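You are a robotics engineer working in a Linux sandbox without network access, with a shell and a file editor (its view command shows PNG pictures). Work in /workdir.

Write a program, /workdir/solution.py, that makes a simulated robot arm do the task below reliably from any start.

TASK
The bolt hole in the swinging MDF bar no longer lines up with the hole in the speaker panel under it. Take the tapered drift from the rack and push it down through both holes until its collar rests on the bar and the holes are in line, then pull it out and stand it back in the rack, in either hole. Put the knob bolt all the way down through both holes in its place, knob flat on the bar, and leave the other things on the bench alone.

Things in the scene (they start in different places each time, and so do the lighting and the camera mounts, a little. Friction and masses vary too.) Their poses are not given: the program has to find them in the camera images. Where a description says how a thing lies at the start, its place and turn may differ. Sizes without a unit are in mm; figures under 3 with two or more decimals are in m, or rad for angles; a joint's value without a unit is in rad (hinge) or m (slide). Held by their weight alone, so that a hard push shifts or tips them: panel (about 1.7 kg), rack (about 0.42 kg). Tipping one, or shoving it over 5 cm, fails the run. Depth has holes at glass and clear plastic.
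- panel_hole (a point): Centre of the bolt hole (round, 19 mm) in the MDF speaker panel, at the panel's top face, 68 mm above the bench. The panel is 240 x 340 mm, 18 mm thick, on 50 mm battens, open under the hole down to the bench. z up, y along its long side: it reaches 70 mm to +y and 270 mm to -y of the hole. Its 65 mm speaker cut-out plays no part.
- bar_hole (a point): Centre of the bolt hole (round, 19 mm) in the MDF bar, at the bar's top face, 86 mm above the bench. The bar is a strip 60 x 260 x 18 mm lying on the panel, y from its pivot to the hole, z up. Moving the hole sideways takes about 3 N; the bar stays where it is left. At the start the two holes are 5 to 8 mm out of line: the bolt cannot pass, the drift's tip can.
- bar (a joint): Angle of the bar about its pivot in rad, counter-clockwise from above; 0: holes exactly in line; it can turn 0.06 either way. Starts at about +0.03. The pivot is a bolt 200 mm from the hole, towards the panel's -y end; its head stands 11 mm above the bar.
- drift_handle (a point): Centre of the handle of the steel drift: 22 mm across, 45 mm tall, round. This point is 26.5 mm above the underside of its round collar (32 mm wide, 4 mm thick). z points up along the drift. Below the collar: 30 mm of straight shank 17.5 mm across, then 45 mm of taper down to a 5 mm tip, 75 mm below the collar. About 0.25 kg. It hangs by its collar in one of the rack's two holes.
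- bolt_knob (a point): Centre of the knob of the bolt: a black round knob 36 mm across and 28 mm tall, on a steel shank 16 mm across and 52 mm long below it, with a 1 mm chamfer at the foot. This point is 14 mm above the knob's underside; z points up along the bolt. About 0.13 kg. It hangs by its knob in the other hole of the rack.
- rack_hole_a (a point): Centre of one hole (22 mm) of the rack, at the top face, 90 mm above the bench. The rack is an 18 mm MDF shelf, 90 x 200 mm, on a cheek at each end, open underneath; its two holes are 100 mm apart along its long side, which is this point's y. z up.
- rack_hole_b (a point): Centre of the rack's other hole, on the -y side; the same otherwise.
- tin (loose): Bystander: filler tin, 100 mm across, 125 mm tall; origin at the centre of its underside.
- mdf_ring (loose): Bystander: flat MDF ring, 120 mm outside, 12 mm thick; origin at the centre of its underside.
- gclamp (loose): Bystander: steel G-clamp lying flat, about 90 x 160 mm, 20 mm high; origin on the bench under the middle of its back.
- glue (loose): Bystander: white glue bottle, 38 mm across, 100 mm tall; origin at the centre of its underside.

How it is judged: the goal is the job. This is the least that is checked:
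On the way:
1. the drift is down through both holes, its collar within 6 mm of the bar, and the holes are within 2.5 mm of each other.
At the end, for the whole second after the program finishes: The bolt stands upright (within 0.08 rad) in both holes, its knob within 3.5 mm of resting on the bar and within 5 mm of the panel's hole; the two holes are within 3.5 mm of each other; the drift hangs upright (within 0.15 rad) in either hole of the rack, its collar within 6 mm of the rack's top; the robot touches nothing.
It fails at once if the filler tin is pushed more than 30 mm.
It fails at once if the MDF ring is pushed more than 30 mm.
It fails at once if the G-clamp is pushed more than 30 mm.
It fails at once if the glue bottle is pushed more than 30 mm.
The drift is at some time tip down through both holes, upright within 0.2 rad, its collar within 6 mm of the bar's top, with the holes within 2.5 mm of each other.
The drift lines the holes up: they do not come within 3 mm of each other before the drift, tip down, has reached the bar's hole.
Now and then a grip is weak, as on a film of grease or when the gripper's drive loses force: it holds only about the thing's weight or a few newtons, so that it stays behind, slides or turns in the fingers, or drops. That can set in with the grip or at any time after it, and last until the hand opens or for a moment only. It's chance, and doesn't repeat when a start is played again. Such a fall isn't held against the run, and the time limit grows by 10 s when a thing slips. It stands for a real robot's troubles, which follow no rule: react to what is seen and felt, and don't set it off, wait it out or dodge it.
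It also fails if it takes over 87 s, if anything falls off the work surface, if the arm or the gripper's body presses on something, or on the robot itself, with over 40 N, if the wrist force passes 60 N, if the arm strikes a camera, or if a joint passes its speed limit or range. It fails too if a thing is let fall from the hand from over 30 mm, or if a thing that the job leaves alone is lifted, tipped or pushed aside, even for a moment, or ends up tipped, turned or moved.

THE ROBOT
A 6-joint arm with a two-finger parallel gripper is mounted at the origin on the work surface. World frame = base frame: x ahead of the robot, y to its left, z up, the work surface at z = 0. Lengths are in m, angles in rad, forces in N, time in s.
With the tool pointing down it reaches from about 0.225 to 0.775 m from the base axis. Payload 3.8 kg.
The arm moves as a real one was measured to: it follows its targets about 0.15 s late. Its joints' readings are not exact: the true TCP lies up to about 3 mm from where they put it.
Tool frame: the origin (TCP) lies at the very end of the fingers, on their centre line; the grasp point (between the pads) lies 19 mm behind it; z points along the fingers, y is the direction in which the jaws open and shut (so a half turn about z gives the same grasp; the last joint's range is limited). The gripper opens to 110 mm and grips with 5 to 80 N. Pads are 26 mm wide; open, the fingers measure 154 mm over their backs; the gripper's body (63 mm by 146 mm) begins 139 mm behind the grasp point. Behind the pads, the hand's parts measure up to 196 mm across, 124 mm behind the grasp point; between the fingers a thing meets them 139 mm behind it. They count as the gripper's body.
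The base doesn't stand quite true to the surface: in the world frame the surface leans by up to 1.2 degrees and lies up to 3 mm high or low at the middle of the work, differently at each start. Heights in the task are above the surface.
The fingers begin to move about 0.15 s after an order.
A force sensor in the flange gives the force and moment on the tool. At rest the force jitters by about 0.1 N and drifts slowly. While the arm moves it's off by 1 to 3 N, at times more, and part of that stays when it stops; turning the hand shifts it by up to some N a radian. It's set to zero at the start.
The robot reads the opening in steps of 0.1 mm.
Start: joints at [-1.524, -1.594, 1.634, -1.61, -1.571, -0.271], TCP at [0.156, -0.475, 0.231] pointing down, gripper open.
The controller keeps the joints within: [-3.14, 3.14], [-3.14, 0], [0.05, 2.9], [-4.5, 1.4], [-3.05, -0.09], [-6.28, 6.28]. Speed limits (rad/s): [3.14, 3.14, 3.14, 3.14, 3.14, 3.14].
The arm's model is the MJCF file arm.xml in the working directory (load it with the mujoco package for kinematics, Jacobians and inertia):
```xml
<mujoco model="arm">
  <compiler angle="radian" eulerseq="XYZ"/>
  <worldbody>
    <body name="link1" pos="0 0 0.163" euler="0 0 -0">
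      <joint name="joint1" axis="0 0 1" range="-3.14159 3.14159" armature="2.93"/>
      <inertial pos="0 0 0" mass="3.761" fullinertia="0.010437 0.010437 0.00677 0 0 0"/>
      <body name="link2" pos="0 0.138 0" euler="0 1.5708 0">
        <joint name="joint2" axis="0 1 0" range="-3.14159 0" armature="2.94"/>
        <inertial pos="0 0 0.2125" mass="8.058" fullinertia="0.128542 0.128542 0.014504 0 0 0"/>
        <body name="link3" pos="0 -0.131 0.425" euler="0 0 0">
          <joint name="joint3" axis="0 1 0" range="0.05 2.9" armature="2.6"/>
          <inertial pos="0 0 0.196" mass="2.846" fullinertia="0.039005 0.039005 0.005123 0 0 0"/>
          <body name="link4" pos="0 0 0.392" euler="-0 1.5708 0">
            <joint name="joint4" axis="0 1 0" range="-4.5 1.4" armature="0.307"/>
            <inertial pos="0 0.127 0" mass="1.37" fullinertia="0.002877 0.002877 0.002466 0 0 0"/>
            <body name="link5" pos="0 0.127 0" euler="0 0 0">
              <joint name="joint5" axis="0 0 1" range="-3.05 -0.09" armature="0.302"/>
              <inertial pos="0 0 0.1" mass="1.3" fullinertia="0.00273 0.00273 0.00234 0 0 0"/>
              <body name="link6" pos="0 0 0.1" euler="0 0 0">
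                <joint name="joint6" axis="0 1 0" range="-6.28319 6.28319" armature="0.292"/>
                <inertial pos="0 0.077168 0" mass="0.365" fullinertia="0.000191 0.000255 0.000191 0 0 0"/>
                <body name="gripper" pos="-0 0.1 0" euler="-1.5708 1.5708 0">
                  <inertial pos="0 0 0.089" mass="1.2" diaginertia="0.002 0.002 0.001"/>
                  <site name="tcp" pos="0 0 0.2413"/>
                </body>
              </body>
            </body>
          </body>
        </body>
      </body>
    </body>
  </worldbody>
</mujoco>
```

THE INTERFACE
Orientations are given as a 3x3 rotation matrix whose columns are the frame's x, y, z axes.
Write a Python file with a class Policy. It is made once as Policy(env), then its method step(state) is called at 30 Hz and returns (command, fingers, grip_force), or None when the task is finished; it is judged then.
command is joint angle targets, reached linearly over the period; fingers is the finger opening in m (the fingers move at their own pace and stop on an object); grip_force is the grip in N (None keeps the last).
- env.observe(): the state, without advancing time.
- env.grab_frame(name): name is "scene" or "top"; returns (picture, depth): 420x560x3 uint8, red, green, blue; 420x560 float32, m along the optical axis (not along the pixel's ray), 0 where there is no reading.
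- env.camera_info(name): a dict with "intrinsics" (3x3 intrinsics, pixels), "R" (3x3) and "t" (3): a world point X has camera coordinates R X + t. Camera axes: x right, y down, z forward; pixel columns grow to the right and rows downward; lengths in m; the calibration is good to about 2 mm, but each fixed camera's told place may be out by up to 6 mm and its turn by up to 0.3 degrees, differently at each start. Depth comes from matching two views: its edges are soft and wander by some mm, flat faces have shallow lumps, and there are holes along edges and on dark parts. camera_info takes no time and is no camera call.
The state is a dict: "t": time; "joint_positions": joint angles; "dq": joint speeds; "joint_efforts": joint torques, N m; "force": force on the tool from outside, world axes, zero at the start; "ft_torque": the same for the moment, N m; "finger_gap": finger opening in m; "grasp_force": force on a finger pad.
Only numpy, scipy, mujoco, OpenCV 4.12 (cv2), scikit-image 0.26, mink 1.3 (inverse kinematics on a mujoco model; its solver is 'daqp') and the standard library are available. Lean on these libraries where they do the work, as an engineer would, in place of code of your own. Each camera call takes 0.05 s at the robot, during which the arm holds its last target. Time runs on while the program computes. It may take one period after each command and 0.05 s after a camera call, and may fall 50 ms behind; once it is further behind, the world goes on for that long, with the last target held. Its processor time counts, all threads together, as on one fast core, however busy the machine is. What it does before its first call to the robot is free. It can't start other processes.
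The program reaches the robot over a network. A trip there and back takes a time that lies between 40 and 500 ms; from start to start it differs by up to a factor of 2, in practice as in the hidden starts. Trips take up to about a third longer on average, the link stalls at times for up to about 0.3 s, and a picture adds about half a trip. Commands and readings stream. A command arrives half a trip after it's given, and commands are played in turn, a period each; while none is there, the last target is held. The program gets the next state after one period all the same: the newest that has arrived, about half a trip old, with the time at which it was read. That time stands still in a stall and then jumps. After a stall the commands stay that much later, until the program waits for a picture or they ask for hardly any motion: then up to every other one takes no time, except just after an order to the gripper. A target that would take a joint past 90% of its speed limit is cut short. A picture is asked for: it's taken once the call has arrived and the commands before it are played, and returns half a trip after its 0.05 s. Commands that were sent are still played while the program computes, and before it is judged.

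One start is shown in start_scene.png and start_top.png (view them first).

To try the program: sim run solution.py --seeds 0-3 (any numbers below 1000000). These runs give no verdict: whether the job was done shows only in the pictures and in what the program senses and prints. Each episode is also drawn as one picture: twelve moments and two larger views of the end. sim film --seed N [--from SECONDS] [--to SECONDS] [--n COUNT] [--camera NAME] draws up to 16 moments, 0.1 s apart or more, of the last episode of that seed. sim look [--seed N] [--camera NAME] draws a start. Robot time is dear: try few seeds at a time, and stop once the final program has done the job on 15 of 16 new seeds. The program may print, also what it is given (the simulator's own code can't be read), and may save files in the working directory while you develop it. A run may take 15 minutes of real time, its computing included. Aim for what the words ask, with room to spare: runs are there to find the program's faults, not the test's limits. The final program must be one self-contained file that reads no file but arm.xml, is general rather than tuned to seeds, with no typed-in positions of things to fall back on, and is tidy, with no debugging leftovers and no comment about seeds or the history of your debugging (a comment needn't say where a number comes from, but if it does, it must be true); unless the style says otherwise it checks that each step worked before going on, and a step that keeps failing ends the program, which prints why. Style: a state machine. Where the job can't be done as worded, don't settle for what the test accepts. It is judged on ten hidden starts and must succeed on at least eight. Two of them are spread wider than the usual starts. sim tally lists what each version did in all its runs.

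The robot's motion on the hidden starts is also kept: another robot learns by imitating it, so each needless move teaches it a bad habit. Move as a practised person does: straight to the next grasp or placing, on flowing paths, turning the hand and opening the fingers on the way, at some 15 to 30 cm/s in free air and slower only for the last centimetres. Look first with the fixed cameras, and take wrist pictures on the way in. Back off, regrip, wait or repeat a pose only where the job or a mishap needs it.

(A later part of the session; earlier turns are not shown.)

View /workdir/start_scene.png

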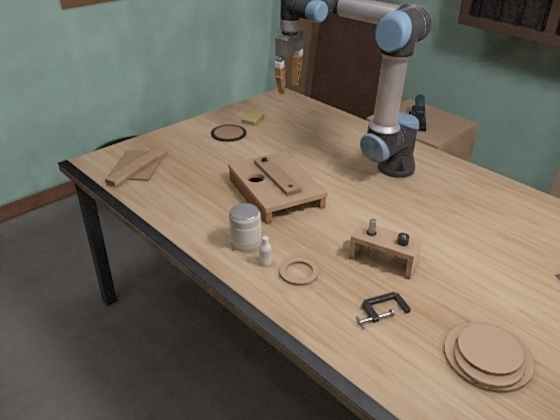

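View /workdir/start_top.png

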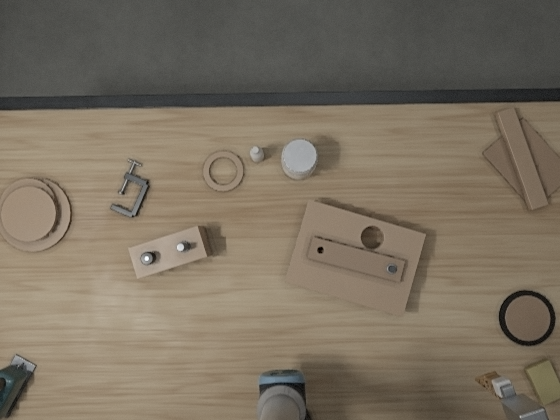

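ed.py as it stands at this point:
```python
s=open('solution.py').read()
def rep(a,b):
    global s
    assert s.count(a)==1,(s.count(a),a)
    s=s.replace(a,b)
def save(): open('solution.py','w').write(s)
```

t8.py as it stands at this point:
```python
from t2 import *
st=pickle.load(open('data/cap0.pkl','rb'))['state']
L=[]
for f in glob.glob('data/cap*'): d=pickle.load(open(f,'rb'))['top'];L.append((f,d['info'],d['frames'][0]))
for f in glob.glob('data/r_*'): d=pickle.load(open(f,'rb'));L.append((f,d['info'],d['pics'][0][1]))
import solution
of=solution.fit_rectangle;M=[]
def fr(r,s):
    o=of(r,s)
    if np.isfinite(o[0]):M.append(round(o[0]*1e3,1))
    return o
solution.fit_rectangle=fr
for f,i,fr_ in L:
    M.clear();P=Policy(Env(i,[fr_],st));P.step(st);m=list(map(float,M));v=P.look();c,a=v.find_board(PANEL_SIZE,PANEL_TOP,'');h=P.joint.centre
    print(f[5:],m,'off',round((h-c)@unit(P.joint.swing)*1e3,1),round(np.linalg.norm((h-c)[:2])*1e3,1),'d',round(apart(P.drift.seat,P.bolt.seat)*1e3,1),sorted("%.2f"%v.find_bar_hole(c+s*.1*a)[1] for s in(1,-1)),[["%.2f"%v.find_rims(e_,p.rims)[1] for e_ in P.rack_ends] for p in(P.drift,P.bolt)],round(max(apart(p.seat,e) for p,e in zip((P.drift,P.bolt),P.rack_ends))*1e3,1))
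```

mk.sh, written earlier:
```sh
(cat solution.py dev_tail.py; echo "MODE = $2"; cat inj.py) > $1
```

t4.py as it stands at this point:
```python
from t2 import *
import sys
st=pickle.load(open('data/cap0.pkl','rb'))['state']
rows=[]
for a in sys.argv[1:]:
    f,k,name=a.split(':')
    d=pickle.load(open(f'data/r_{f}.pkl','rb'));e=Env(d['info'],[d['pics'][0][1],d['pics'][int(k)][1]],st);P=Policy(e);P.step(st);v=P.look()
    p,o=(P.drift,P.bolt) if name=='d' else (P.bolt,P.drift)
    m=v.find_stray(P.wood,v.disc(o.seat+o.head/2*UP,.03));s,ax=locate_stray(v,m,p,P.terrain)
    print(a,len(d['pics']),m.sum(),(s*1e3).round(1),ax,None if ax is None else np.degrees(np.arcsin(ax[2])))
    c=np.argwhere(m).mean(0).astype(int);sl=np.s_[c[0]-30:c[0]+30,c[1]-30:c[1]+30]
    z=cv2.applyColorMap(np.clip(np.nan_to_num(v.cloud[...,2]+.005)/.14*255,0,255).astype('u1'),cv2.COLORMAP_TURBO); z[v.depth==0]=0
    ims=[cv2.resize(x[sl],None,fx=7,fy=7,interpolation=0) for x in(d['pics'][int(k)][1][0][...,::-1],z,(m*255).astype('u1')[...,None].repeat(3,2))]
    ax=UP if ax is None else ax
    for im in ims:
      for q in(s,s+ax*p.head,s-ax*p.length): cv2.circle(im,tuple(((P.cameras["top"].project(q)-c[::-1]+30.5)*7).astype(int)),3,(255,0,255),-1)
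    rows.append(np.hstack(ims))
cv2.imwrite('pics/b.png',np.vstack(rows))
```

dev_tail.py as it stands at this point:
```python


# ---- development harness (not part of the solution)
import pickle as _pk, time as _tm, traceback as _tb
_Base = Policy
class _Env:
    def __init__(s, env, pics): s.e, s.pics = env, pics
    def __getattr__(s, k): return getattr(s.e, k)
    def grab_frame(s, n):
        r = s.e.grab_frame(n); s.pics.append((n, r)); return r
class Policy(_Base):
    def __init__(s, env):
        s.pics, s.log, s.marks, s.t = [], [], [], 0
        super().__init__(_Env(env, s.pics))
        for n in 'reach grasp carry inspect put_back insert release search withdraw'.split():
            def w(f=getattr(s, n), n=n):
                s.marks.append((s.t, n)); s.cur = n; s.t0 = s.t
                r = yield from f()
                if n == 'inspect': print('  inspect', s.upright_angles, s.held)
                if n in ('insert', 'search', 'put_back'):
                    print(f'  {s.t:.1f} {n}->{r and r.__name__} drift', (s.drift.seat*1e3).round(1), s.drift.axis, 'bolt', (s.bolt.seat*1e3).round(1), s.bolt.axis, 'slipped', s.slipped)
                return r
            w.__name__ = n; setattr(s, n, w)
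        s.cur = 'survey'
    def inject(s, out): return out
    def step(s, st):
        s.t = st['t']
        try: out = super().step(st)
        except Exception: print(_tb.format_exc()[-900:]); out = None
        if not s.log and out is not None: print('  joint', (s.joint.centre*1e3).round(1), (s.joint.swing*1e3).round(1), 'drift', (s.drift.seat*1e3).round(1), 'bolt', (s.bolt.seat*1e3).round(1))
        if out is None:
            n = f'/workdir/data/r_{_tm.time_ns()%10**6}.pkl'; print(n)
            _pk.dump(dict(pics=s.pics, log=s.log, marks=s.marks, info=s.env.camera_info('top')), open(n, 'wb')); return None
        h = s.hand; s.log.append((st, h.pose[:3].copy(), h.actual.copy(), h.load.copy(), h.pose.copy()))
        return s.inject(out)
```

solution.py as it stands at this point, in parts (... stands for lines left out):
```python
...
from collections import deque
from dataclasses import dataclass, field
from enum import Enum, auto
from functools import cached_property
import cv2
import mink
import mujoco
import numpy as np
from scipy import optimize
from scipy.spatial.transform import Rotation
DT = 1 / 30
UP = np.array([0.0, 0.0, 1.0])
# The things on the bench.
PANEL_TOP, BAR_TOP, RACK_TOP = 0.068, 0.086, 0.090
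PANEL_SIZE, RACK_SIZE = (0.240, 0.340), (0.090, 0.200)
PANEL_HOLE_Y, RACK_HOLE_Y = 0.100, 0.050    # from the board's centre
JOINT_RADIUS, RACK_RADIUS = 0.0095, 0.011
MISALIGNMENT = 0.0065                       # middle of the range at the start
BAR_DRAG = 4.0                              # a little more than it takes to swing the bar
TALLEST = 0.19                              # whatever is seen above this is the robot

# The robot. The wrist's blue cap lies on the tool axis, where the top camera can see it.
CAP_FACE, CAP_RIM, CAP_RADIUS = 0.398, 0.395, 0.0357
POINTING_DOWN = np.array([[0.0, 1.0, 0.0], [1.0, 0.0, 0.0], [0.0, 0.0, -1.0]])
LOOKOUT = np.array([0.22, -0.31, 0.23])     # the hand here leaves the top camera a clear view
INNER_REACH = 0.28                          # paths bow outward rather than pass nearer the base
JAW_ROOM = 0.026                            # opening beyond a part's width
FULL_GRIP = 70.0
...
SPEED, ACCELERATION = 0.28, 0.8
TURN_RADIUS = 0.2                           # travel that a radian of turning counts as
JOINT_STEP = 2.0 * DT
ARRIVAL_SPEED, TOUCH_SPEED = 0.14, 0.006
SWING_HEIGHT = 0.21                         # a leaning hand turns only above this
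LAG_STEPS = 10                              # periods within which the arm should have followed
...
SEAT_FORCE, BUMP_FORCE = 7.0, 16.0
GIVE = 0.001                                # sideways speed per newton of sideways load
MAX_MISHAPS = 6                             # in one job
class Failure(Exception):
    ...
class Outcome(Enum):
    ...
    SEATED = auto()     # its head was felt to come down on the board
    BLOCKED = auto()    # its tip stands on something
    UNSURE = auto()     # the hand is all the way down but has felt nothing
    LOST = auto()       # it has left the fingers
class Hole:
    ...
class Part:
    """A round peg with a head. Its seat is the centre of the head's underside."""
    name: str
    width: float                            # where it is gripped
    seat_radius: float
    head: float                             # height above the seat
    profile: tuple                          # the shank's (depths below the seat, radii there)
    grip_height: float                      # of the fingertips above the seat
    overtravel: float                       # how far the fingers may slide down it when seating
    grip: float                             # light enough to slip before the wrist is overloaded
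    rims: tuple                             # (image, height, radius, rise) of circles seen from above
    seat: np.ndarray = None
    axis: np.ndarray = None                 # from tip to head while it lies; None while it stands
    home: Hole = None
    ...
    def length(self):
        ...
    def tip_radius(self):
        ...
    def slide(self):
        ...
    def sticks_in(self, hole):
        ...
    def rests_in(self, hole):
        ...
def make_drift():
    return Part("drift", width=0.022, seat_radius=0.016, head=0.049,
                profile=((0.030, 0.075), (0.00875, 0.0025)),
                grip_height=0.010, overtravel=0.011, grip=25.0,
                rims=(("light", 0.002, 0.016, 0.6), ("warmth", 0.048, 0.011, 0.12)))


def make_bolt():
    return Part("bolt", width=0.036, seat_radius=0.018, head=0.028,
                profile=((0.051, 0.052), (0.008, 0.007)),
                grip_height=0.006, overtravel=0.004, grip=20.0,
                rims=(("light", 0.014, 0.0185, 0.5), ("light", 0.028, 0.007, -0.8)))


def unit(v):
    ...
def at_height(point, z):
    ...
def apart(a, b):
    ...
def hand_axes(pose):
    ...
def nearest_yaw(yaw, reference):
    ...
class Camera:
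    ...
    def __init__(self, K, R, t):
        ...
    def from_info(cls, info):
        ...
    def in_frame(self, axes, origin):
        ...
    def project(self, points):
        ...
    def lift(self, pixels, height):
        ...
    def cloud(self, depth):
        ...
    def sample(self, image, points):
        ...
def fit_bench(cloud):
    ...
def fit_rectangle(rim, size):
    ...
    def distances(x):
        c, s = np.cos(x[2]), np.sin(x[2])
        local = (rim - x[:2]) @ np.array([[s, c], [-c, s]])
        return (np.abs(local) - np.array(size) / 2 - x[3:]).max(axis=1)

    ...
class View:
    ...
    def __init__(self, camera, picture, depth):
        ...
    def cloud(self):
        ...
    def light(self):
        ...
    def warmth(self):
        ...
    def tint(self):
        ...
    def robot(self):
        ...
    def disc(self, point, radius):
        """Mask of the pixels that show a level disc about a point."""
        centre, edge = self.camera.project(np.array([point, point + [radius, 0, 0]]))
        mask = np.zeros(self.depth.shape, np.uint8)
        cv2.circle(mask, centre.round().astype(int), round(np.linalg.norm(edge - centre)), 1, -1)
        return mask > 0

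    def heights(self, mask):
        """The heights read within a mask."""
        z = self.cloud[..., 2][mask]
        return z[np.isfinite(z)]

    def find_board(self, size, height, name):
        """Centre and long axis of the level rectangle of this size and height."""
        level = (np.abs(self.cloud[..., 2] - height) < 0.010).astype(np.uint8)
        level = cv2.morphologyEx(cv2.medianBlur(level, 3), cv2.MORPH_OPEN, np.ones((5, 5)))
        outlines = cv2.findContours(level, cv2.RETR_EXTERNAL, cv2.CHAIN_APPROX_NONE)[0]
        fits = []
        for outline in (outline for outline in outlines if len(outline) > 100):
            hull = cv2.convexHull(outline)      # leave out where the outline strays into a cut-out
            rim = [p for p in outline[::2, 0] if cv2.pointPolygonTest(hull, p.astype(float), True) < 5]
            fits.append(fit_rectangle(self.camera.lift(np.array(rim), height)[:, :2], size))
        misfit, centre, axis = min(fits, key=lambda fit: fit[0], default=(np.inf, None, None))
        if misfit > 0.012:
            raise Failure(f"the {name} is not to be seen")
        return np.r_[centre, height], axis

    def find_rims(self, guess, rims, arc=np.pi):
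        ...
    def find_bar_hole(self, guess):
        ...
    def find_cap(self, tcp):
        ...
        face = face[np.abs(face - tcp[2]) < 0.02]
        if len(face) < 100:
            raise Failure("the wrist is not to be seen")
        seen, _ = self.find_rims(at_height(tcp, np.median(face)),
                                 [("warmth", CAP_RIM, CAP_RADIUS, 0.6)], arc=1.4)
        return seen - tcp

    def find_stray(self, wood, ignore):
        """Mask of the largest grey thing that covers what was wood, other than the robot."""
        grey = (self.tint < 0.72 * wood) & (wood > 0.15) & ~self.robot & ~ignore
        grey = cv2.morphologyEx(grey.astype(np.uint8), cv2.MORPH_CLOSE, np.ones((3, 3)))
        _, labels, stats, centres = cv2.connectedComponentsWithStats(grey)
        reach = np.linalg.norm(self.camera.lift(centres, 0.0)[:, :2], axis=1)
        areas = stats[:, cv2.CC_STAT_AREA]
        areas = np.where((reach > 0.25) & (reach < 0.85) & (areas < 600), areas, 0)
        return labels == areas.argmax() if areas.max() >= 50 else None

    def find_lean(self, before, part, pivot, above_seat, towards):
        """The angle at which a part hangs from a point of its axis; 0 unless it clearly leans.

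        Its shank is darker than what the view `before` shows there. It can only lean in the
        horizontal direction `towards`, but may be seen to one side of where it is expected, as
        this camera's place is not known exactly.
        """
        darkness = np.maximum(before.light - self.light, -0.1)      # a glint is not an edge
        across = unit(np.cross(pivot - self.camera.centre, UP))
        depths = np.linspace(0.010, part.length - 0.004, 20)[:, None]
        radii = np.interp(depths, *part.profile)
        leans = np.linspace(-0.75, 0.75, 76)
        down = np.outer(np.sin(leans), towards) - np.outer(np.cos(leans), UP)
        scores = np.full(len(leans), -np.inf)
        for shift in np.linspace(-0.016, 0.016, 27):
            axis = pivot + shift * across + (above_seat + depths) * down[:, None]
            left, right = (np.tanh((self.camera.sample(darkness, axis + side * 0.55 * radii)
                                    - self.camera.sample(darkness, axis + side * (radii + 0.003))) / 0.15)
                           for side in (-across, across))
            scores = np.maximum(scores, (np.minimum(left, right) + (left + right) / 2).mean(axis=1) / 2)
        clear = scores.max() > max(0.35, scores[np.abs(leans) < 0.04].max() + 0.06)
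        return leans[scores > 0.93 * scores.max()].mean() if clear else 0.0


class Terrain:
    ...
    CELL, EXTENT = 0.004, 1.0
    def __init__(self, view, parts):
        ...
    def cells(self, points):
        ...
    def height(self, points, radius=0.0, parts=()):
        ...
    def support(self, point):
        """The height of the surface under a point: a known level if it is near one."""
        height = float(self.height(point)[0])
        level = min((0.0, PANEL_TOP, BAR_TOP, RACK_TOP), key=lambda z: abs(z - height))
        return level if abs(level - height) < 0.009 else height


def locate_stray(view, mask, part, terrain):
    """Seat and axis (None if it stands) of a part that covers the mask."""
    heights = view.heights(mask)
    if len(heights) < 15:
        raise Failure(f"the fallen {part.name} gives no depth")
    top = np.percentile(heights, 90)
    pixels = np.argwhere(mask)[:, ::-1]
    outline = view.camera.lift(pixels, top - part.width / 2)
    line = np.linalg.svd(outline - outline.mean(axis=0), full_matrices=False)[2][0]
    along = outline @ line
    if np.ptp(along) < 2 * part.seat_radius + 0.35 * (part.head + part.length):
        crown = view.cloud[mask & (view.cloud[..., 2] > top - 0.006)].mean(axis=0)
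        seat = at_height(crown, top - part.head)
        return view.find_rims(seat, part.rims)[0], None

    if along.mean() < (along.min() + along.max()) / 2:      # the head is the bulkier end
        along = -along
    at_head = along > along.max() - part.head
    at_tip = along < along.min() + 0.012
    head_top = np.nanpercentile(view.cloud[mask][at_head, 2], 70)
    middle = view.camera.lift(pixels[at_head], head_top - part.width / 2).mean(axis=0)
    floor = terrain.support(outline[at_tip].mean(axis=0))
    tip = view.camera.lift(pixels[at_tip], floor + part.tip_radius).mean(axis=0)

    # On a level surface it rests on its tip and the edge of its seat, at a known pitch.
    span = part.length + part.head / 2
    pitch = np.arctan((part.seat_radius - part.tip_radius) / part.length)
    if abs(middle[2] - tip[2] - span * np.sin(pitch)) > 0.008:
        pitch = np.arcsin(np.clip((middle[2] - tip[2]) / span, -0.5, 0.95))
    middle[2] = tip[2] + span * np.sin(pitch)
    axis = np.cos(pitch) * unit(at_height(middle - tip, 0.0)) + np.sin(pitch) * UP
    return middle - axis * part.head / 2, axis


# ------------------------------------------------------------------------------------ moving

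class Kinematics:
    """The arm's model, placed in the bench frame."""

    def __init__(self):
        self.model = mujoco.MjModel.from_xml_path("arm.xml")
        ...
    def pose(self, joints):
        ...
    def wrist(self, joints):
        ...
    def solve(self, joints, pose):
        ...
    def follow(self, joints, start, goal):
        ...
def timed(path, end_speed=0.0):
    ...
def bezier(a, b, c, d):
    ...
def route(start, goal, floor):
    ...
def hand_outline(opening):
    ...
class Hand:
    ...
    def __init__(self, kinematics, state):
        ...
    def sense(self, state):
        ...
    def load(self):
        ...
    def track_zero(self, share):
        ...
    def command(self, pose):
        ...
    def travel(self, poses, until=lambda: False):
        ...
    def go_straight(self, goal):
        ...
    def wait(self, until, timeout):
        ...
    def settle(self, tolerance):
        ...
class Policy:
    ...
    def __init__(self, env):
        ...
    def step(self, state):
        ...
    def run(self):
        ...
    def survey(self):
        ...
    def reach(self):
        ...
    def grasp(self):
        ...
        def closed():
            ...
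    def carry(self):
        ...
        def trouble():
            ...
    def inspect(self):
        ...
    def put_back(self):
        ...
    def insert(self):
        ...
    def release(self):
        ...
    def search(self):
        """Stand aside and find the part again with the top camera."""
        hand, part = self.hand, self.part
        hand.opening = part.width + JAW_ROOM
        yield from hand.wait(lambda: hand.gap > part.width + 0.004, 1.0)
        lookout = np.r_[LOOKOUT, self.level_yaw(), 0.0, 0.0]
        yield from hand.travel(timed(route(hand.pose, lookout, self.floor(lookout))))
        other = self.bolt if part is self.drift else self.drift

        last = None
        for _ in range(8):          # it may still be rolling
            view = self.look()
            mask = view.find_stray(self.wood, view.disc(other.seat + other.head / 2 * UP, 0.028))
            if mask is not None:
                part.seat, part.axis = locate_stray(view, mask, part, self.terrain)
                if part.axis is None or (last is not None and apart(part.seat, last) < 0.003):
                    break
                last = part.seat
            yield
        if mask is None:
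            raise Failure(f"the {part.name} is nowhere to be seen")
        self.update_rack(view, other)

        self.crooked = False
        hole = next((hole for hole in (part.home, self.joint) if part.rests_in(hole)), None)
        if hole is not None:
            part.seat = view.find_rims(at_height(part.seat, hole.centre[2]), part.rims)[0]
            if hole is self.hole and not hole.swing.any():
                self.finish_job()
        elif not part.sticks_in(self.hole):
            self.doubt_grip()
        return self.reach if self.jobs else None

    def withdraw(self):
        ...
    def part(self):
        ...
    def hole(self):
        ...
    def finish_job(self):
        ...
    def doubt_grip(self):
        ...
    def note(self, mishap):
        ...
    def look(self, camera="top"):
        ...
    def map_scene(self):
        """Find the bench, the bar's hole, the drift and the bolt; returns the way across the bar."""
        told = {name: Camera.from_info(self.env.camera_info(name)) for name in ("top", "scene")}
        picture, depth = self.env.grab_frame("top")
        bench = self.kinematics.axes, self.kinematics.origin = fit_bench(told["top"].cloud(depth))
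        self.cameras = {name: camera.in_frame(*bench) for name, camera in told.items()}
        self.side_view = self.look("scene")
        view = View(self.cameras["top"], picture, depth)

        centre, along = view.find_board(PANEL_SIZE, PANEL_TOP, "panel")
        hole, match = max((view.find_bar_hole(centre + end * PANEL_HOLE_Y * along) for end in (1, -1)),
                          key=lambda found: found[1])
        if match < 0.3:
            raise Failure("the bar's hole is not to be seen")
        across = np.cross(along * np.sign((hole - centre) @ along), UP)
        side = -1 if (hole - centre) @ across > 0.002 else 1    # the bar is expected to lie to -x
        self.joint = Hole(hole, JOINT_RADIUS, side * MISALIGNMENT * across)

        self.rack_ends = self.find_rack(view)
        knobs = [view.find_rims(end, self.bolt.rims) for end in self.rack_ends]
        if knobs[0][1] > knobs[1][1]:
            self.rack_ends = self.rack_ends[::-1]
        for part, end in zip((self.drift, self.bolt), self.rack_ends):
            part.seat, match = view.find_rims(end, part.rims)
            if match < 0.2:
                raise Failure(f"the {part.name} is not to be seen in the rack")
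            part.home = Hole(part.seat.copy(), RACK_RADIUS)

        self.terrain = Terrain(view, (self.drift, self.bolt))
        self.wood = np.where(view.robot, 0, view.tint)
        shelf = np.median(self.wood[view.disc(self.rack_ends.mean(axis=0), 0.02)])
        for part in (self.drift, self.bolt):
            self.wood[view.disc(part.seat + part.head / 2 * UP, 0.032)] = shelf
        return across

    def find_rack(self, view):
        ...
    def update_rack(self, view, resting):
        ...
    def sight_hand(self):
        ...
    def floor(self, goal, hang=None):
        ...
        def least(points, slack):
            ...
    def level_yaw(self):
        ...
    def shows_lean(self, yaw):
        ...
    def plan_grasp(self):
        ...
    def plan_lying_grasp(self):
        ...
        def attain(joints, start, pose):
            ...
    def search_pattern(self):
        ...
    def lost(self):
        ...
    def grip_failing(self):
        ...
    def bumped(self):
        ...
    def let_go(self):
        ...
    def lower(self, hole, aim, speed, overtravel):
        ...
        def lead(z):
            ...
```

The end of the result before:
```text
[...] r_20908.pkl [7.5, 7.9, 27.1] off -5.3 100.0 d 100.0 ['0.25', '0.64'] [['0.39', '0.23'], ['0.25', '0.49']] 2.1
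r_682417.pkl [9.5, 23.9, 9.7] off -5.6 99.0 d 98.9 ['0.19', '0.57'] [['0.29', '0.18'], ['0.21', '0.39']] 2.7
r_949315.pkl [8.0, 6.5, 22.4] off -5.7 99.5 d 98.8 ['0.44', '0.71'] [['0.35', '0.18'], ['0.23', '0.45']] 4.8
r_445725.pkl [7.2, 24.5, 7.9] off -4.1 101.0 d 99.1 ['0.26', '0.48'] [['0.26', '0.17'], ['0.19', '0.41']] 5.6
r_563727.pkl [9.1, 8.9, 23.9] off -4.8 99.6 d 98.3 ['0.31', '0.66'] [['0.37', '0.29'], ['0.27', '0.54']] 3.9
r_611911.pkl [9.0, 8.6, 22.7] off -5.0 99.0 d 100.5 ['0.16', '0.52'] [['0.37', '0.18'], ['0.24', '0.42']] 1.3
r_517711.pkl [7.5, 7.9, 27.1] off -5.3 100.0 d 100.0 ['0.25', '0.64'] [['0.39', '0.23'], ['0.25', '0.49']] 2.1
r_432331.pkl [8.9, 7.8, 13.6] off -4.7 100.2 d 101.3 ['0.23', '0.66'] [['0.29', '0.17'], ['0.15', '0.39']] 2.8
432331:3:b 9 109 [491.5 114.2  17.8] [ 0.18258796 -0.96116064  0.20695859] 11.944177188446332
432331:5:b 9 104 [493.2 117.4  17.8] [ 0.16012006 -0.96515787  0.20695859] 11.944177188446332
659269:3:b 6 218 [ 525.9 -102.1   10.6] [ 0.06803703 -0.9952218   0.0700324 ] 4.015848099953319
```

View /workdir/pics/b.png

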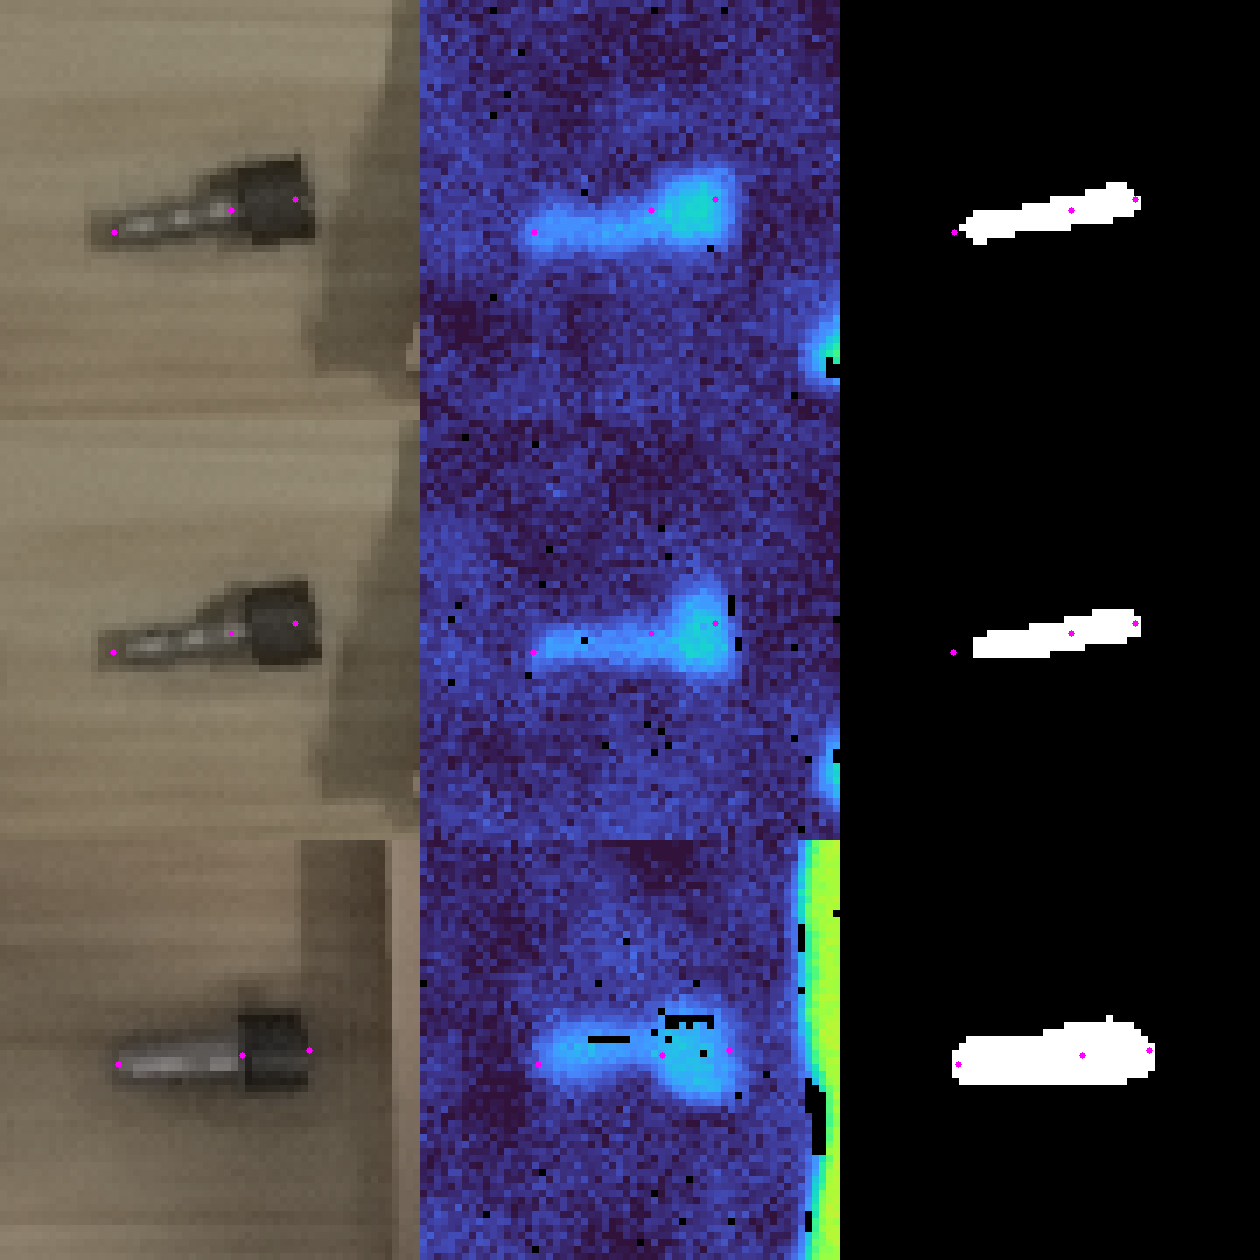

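```bash
cd /workdir; python - <<'E'
from ed import *
rep("        return (np.abs(local) - np.array(size) / 2 - x[3:]).max(axis=1)","        return (np.abs(local) + SOFT_EDGE - np.array(size) / 2 - x[3:]).max(axis=1)")
rep("TALLEST = 0.19 ","SOFT_EDGE = 0.006                           # of a board's top face, lost in the depth picture\nTALLEST = 0.19 ")
rep("if misfit > 0.012:","if misfit > 0.010:")
rep("            if match < 0.2:","            if match < 0.12:")
a=s.index('    def find_stray(');b=s.index('    def find_lean(')
rep(s[a:b],'''    def erase(self, mask, sample):
        """Paint over a mask with the colour and height seen within `sample`."""
        for image in (self.tint, self.light, self.cloud[..., 2]):
            image[mask] = np.nanmedian(image[sample])

    def find_stray(self, bare, ignore):
        """Mask of a steel or black thing that covers what is wood in the view `bare`, or None."""
        valid = (bare.tint > 0.15) & ~(self.robot | bare.robot | ignore)
        grey = valid & (self.tint < 0.72 * bare.tint)
        dark = valid & (self.light < bare.light - 0.5) & (self.cloud[..., 2] > bare.cloud[..., 2] + 0.016)
        thing = cv2.morphologyEx((grey | dark).astype(np.uint8), cv2.MORPH_CLOSE, np.ones((3, 3)))
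        count, labels, stats, centres = cv2.connectedComponentsWithStats(thing)
        reach = np.linalg.norm(self.camera.lift(centres, 0.0)[:, :2], axis=1)
        plausible = (reach > 0.25) & (reach < 0.85) & (stats[:, cv2.CC_STAT_AREA] < 600)
        votes = np.bincount(labels[grey], minlength=count) * plausible
        return labels == votes.argmax() if votes.max() >= 30 else None

''')
rep('''        self.wood = np.where(view.robot, 0, view.tint)
        shelf = np.median(self.wood[view.disc(self.rack_ends.mean(axis=0), 0.02)])
        for part in (self.drift, self.bolt):
            self.wood[view.disc(part.seat + part.head / 2 * UP, 0.032)] = shelf
''','''        for part in (self.drift, self.bolt):
            view.erase(view.covered_by(part), sample=view.disc(self.rack_ends.mean(axis=0), 0.015))
        self.bare_view = view
''')
rep("view.find_stray(self.wood, view.disc(other.seat + other.head / 2 * UP, 0.028))","view.find_stray(self.bare_view, ignore=view.covered_by(other))")
rep('''    def heights(self, mask):''','''    def covered_by(self, part):
        """Mask of a standing part, with a margin."""
        return self.disc(part.seat + part.head / 2 * UP, 0.031)

    def heights(self, mask):''')
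a=s.index('def locate_stray(');b=s.index('# ------------------------------------------------------------------------------------ moving')
rep(s[a:b],'''def locate_stray(view, mask, part, terrain):
    """Seat and axis (None if it stands, even if it leans a little) of a part that covers the mask."""
    pixels, points = np.argwhere(mask)[:, ::-1], view.cloud[mask]
    read = np.isfinite(points[:, 2])
    if read.sum() < 15:
        raise Failure(f"the fallen {part.name} gives no depth")
    top = np.percentile(points[read, 2], 90)
    outline = view.camera.lift(pixels, top - part.width / 2)
    along = outline @ np.linalg.svd(outline - outline.mean(axis=0), full_matrices=False)[2][0]
    along = (along - along.min()) / np.ptp(along), np.ptp(along)
    share, extent = along
    if extent < 2 * part.seat_radius + 0.32 * (part.head + part.length):
        crown = points[points[:, 2] > top - 0.006].mean(axis=0)
        return view.find_rims(at_height(crown, top - part.head), part.rims)[0], None

    bulk = np.nan_to_num(points[:, 2] - terrain.height(outline), nan=0.02).clip(0.005, 0.04)
    if np.average(share, weights=bulk) < 0.5:       # the head is the bulkier end
        share = 1 - share
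    at_head, at_tip = (1 - share) * extent < part.head, share * extent < 0.012
    floor = terrain.support(outline[at_tip].mean(axis=0))
    tip = view.camera.lift(pixels[at_tip], floor + part.tip_radius).mean(axis=0)

    # Unless it is seen to be propped up, it rests on its tip and on the edge of its seat.
    span = part.length + part.head / 2
    resting = (terrain.support(outline[at_head].mean(axis=0)) + part.tip_radius
               + span * np.sin(np.arctan((part.seat_radius - part.tip_radius) / part.length)))
    seen = np.percentile(points[at_head & read, 2], 70) - part.width / 2 if (at_head & read).any() else 0
    height = resting if -0.025 < seen - resting < 0.008 else seen
    middle = view.camera.lift(pixels[at_head], height).mean(axis=0)
    pitch = np.arcsin(np.clip((height - tip[2]) / span, -0.5, 0.95))
    axis = np.cos(pitch) * unit(at_height(middle - tip, 0.0)) + np.sin(pitch) * UP
    return middle - axis * part.head / 2, axis


'''.replace('''    along = (along - along.min()) / np.ptp(along), np.ptp(along)
    share, extent = along
''','''    extent = np.ptp(along)
    share = (along - along.min()) / extent
'''))
save()
s=open('t4.py').read()
s=s.replace("v.find_stray(P.wood,v.disc(o.seat+o.head/2*UP,.03))","v.find_stray(P.bare_view,v.covered_by(o))").replace("d['pics'][0][1],d['pics'][int(k)][1]]","d['pics'][0][1],d['pics'][0][1],d['pics'][int(k)][1]]").replace("fx=7,fy=7","fx=4,fy=4").replace("*7).astype","*4).astype")
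s=s.replace("    c=np.argwhere","""    if ax is not None:
        side=unit(np.cross(ax,UP));Z=np.nan_to_num(v.cloud[...,2]).astype('f4')
        print('  prof',[(round(q*1e3),round(float(P.cameras['top'].sample(Z,(s+ax*q+side*np.linspace(-.004,.004,5)[:,None])[None]).mean())*1e3)) for q in np.arange(-p.length+.006,p.head,.008)])
    c=np.argwhere""").replace("np.vstack(rows)","np.vstack([np.hstack(rows[i:i+2]) for i in range(0,len(rows),2)])")
open('t4.py','w').write(s)
E
python t8.py | cut -c1-60; python t4.py 432331:3:b 432331:5:b 659269:3:b 432331:8:b 20908:2:d 445725:2:d 517711:3:d 445725:4:d
```

View /workdir/pics/b.png

```text
cap0.pkl [1.6, 1.6, 20.4] off -5.6 101.3 d 100.3 ['0.11', '0
cap2.pkl [3.3, 20.6, 2.5] off -3.4 99.1 d 99.8 ['0.17', '0.6
cap1.pkl [2.0, 22.7, 2.3] off -5.5 100.7 d 99.7 ['0.20', '0.
cap7.pkl [2.1, 2.0, 18.7] off -6.1 97.9 d 100.7 ['0.12', '0.
cap4.pkl [2.7, 26.8, 2.1] off -2.7 99.9 d 100.0 ['0.23', '0.
cap6.pkl [1.8, 4.5, 22.8] off -5.0 101.0 d 100.5 ['0.22', '0
cap3.pkl [2.4, 25.0, 3.1] off -6.3 100.9 d 101.2 ['0.17', '0
cap5.pkl [2.4, 18.1, 2.8] off -7.4 98.9 d 100.2 ['0.20', '0.
r_627645.pkl [2.2, 23.3, 2.0] off -5.8 98.7 d 99.7 ['0.15', 
r_529753.pkl [2.3, 23.4, 2.5] off -7.7 99.8 d 100.6 ['0.20',
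r_659269.pkl [3.4, 2.4, 24.7] off -5.7 98.4 d 101.7 ['0.18',
r_796548.pkl [3.2, 25.4, 3.4] off -3.8 99.1 d 100.1 ['0.27',
r_962725.pkl [2.9, 24.0, 3.6] off -4.0 100.7 d 101.3 ['0.24'
r_20908.pkl [2.2, 2.1, 35.9] off -5.3 100.0 d 100.0 ['0.25',
r_682417.pkl [3.5, 22.7, 3.6] off -5.6 99.0 d 98.4 ['0.19', 
r_949315.pkl [3.0, 2.7, 17.0] off -5.7 99.5 d 98.8 ['0.44', 
r_445725.pkl [2.7, 24.4, 1.9] off -4.1 101.0 d 99.1 ['0.26',
r_563727.pkl [3.1, 2.9, 23.2] off -4.8 99.6 d 98.3 ['0.31', 
r_611911.pkl [3.0, 2.6, 21.0] off -5.0 99.0 d 100.5 ['0.16',
r_517711.pkl [2.2, 2.1, 35.9] off -5.3 100.0 d 100.0 ['0.25'
r_432331.pkl [3.2, 2.4, 13.5] off -4.7 100.2 d 101.3 ['0.23'
432331:3:b 9 171 [490.8 109.7  17.8] [ 0.17436792 -0.96268581  0.20695859] 11.944177188446428
  prof [(-46, 19), (-38, 19), (-30, 17), (-22, 20), (-14, 19), (-6, 24), (2, 33), (10, 35), (18, 36), (26, 24)]
432331:5:b 9 165 [493.  110.4  17.8] [ 0.12977204 -0.96970478  0.20695859] 11.944177188446414
  prof [(-46, 20), (-38, 19), (-30, 17), (-22, 19), (-14, 20), (-6, 21), (2, 24), (10, 32), (18, 32), (26, 17)]
659269:3:b 6 268 [ 526.5 -101.8   17.8] [ 0.06527851 -0.97616948  0.20695859] 11.944177188446428
  prof [(-46, 20), (-38, 24), (-30, 24), (-22, 21), (-14, 17), (-6, 21), (2, 29), (10, 31), (18, 24), (26, 19)]
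432331:8:b 9 113 [456.7 281.1  92.3] None None
20908:2:d 3 168 [555.4 -25.6  67.2] None None
445725:2:d 6 242 [408.3 103.5  15.8] [-0.73041242  0.65963211  0.177153  ] 10.203973721731716
  prof [(-69, 0), (-61, 3), (-53, 5), (-45, 4), (-37, 8), (-29, 8), (-21, 11), (-13, 16), (-5, 19), (3, 24), (11, 25), (19, 29), (27, 28), (35, 27), (43, 20)]
517711:3:d 5 161 [561.1 -25.1  68.5] None None
445725:4:d 6 241 [409.5 104.1  15.8] [-0.71835832  0.67273928  0.177153  ] 10.203973721731716
  prof [(-69, 4), (-61, 5), (-53, 9), (-45, 11), (-37, 11), (-29, 11), (-21, 14), (-13, 18), (-5, 20), (3, 25), (11, 25), (19, 28), (27, 28), (35, 28), (43, 23)]
```

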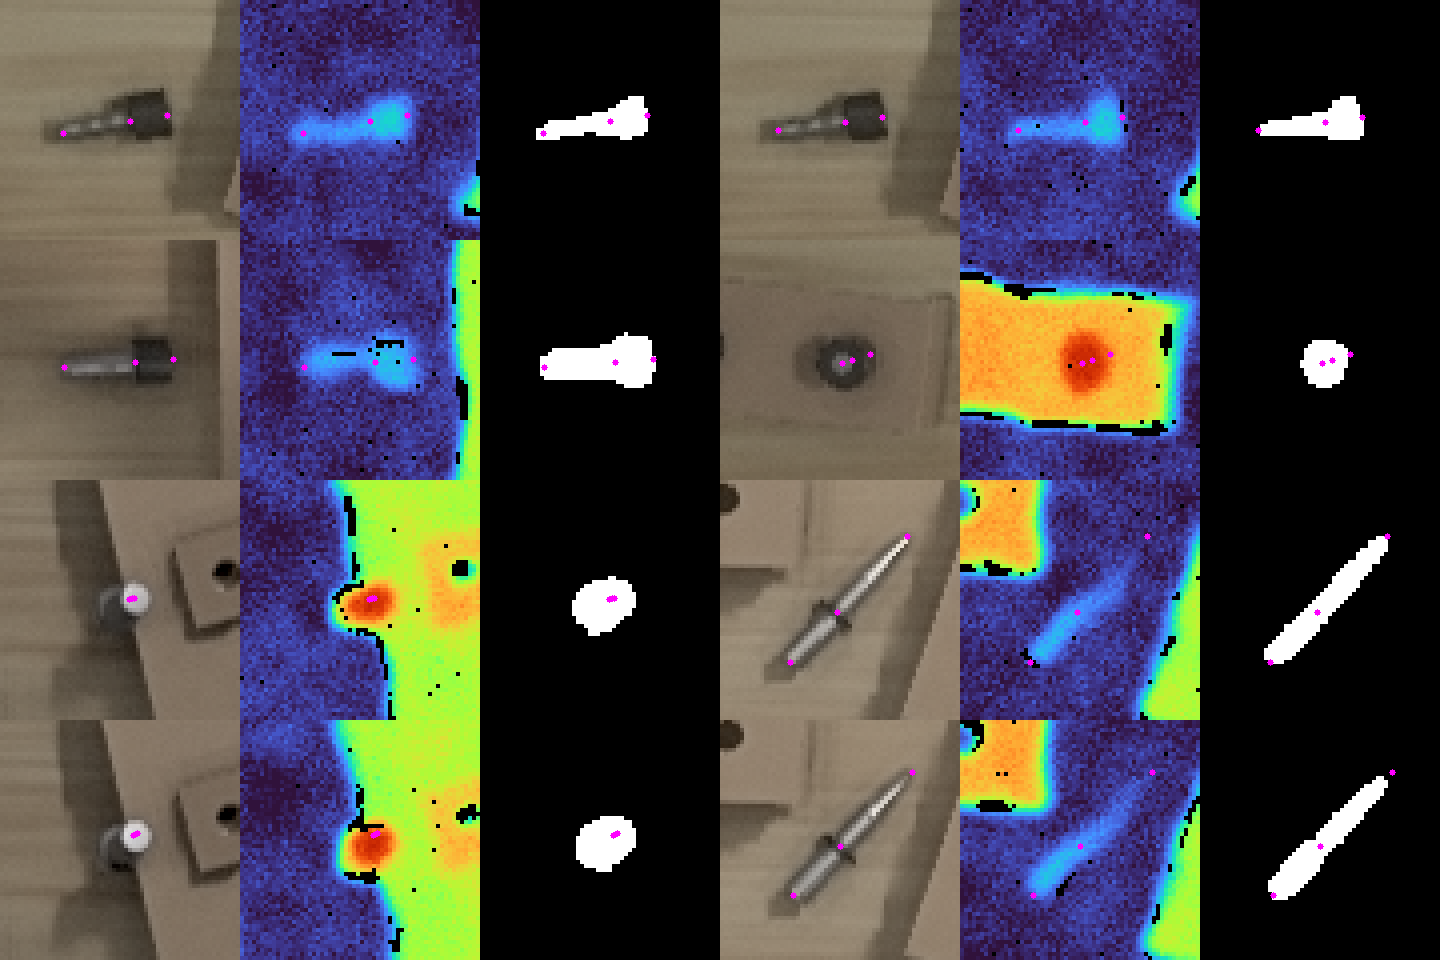

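```bash
cd /workdir; python - <<'E'
from ed import *
a=s.index('    floor = terrain.support(outline[at_tip]');b=s.index('    axis = np.cos(pitch) * unit(')
rep(s[a:b],'''    head_z, tip_z = terrain.support(outline[at_head].mean(axis=0)) + np.array(part.lying)
    tip_down = terrain.support(outline[at_tip].mean(axis=0)) + part.tip_radius
    seen = np.percentile(points[at_head & read, 2], 70) - part.width / 2 if (at_head & read).any() else head_z
    if -0.025 < seen - head_z < 0.008:
        tip_z = max(tip_z, tip_down)
    else:                                           # propped up, with its tip on the ground
        head_z, tip_z = seen, tip_down
    middle = view.camera.lift(pixels[at_head], head_z).mean(axis=0)
    tip = view.camera.lift(pixels[at_tip], tip_z).mean(axis=0)
    pitch = np.arcsin(np.clip((head_z - tip_z) / (part.length + part.head / 2), -0.5, 0.95))
''')
rep('''    grip_height: float ''','''    lying: tuple                            # heights of its head's middle and its tip when it lies
    grip_height: float ''')
rep("(0.00875, 0.0025)),\n","(0.00875, 0.0025)), lying=(0.020, 0.0025),\n")
rep("(0.008, 0.007)),\n","(0.008, 0.007)), lying=(0.018, 0.018),\n")
save()
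s=open('dev_tail.py').read()
s=s.replace("        if out is None:\n","""        if out is None:
            if s.hand is not None and not s.jobs:
                v = s.look(); s.look('scene'); p, m = v.find_rims(s.drift.home.centre, s.drift.rims)
                print('  end: drift seen - believed', ((p - s.drift.seat)*1e3).round(1), round(float(m), 2))
""")
open('dev_tail.py','w').write(s)
E
sh mk.sh d3.py "('drop',1,.25)"; sh mk.sh d4.py "('drop',2,.2)"; sh mk.sh d1.py "('drop',3,.65)"; sim run d3.py --seeds 22-23;  sim run d4.py --seeds 21,24; sim run d1.py --seeds 25-26
```

```text
seed 22: ran (22.82 s, 0.62 s of it while the program computed)
  peaks (forces smoothed over 0.04 s; joint_speed as a share of its limit): {'wrist_N': 14.01, 'joint_speed': 0.24}
  printed:
      joint [ 546.4 -105.6   86. ] [ 6.5  0.7 -0. ] drift [594.2  93.8  90. ] bolt [620.2 190.3  90. ]
      11.1 insert->carry drift [ 552.9 -104.9   86.1] None bolt [620.2 190.3  90. ] None slipped False
      15.3 insert->release drift [594.5  93.8  89.9] None bolt [620.2 190.3  90. ] None slipped False
    Recovering: the bolt fell on the way.
      21.3 search->reach drift [597.2  94.7  90. ] None bolt [450.9 -16.4  21.4] [-0.65614364  0.71498322 -0.24140115] slipped True
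    Stopped in 'reach': the fallen bolt lies where the hand can't take it.
    /workdir/data/r_585745.pkl
seed 23: ran (25.62 s, 0.59 s of it while the program computed)
  peaks (forces smoothed over 0.04 s; joint_speed as a share of its limit): {'wrist_N': 10.97, 'joint_speed': 0.32}
  printed:
      joint [ 638.6 -112.1   86. ] [ 6.3 -1.7  0. ] drift [541.1 287.2  90. ] bolt [553.8 187.6  90. ]
      12.4 insert->carry drift [ 647.8 -114.6   85.7] None bolt [553.8 187.6  90. ] None slipped False
      17.9 insert->release drift [541.5 287.3  90. ] None bolt [553.8 187.6  90. ] None slipped False
    Recovering: the bolt fell on the way.
      24.2 search->reach drift [539.6 287.8  90. ] None bolt [605.2  10.8  18. ] [ 0.23753308 -0.97137945  0.        ] slipped True
    Stopped in 'reach': the fallen bolt lies where the hand can't take it.
    /workdir/data/r_454804.pkl
seed 22 drawn, picture: /workdir/pics/film_33_22.png
seed 23 drawn, picture: /workdir/pics/film_33_23.png
2 run
seed 21: ran (23.81 s, 0.53 s of it while the program computed)
  peaks (forces smoothed over 0.04 s; joint_speed as a share of its limit): {'wrist_N': 14.81, 'joint_speed': 0.3}
  printed:
      joint [ 570.5 -216.4   86. ] [ 6.2 -1.8  0. ] drift [533.7  59.8  90. ] bolt [506.4 156.6  90. ]
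      10.8 insert->carry drift [ 577.6 -218.5   87. ] None bolt [506.4 156.6  90. ] None slipped False
    Recovering: the drift fell on the way.
      15.1 search->reach drift [544.7 -42.   15.7] [-0.19758339  0.9643792   0.1758794 ] bolt [506.7 156.6  90. ] None slipped True
    Recovering: the drift did not come up with the hand.
      19.2 put_back->search drift [544.7 -42.   15.7] [-0.19758339  0.9643792   0.1758794 ] bolt [506.7 156.6  90. ] None slipped True
      22.3 search->reach drift [532.3 -42.1  15.7] [0.06434975 0.98230624 0.1758794 ] bolt [506.8 161.4  90. ] None slipped True
    Stopped in 'reach': the fallen drift lies where the hand can't take it.
    /workdir/data/r_243329.pkl
seed 24: ran (17.31 s, 0.29 s of it while the program computed)
  peaks (forces smoothed over 0.04 s; joint_speed as a share of its limit): {'wrist_N': 12.79, 'joint_speed': 0.27}
  printed:
      joint [416.4 -51.4  86. ] [ 6.5  0.1 -0. ] drift [600.2 242.7  90. ] bolt [615.5 143.7  90. ]
      11.3 insert->carry drift [423.5 -51.6  86. ] None bolt [615.5 143.7  90. ] None slipped False
    Recovering: the drift fell on the way.
      15.8 search->reach drift [519.6 120.1  15.7] [0.43537486 0.88290156 0.1758794 ] bolt [615.2 143.7  90. ] None slipped True
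    Stopped in 'reach': the fallen drift lies where the hand can't take it.
    /workdir/data/r_599126.pkl
seed 21 drawn, picture: /workdir/pics/film_35_21.png
seed 24 drawn, picture: /workdir/pics/film_35_24.png
2 run
seed 25: ran (10.37 s, 0.33 s of it while the program computed)
  peaks (forces smoothed over 0.04 s; joint_speed as a share of its limit): {'wrist_N': 3.35, 'joint_speed': 0.27}
  printed:
      joint [ 538.3 -161.2   86. ] [ 6.5 -0.6  0. ] drift [592.8 108.2  90. ] bolt [614.9 205.6  90. ]
    Recovering: the drift slipped before it was felt to seat.
      7.1 insert->search drift [592.8 108.2  90. ] None bolt [614.9 205.6  90. ] None slipped True
      8.9 search->reach drift [286.3 -90.7  15.7] [-0.63275252 -0.75411583  0.1758794 ] bolt [614.9 205.6  90. ] None slipped True
    Stopped in 'reach': the fallen drift lies where the hand can't take it.
    /workdir/data/r_952823.pkl
seed 26: ran (41.83 s, 0.58 s of it while the program computed)
  peaks (forces smoothed over 0.04 s; joint_speed as a share of its limit): {'wrist_N': 16.45, 'joint_speed': 0.41}
  printed:
      joint [445.3 -85.5  86. ] [ 6.4  0.9 -0. ] drift [522.1 138.2  90. ] bolt [519.3 237.9  90. ]
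    Recovering: the drift slipped before it was felt to seat.
      6.9 insert->search drift [522.1 138.2  90. ] None bolt [519.3 237.9  90. ] None slipped True
      8.6 search->reach drift [ 551.1 -100.5   83.7] [ 0.32272988 -0.93000638  0.1758794 ] bolt [519.6 237.9  90. ] None slipped True
      inspect [ 0.33401667 -0.76669852  0.        ] [1.90784352e-02 1.31078485e-17 9.80563833e-03]
      18.6 insert->release drift [522.4 138.3  90. ] None bolt [519.6 237.9  90. ] None slipped True
      27.5 insert->carry drift [453.  -86.4  86.3] None bolt [519.6 237.9  90. ] None slipped False
      32.2 insert->release drift [522.3 138.2  90.1] None bolt [519.6 237.9  90. ] None slipped False
      39.2 insert->release drift [522.3 138.2  90.1] None bolt [453.3 -86.5  86.4] None slipped False
    Done: the bolt is in the joint and the drift is in the rack.
      end: drift seen - believed [ 0.4  1.8 -0.1] 0.37
    /workdir/data/r_273788.pkl
seed 25 drawn, picture: /workdir/pics/film_37_25.png
seed 26 drawn, picture: /workdir/pics/film_37_26.png
2 run
```

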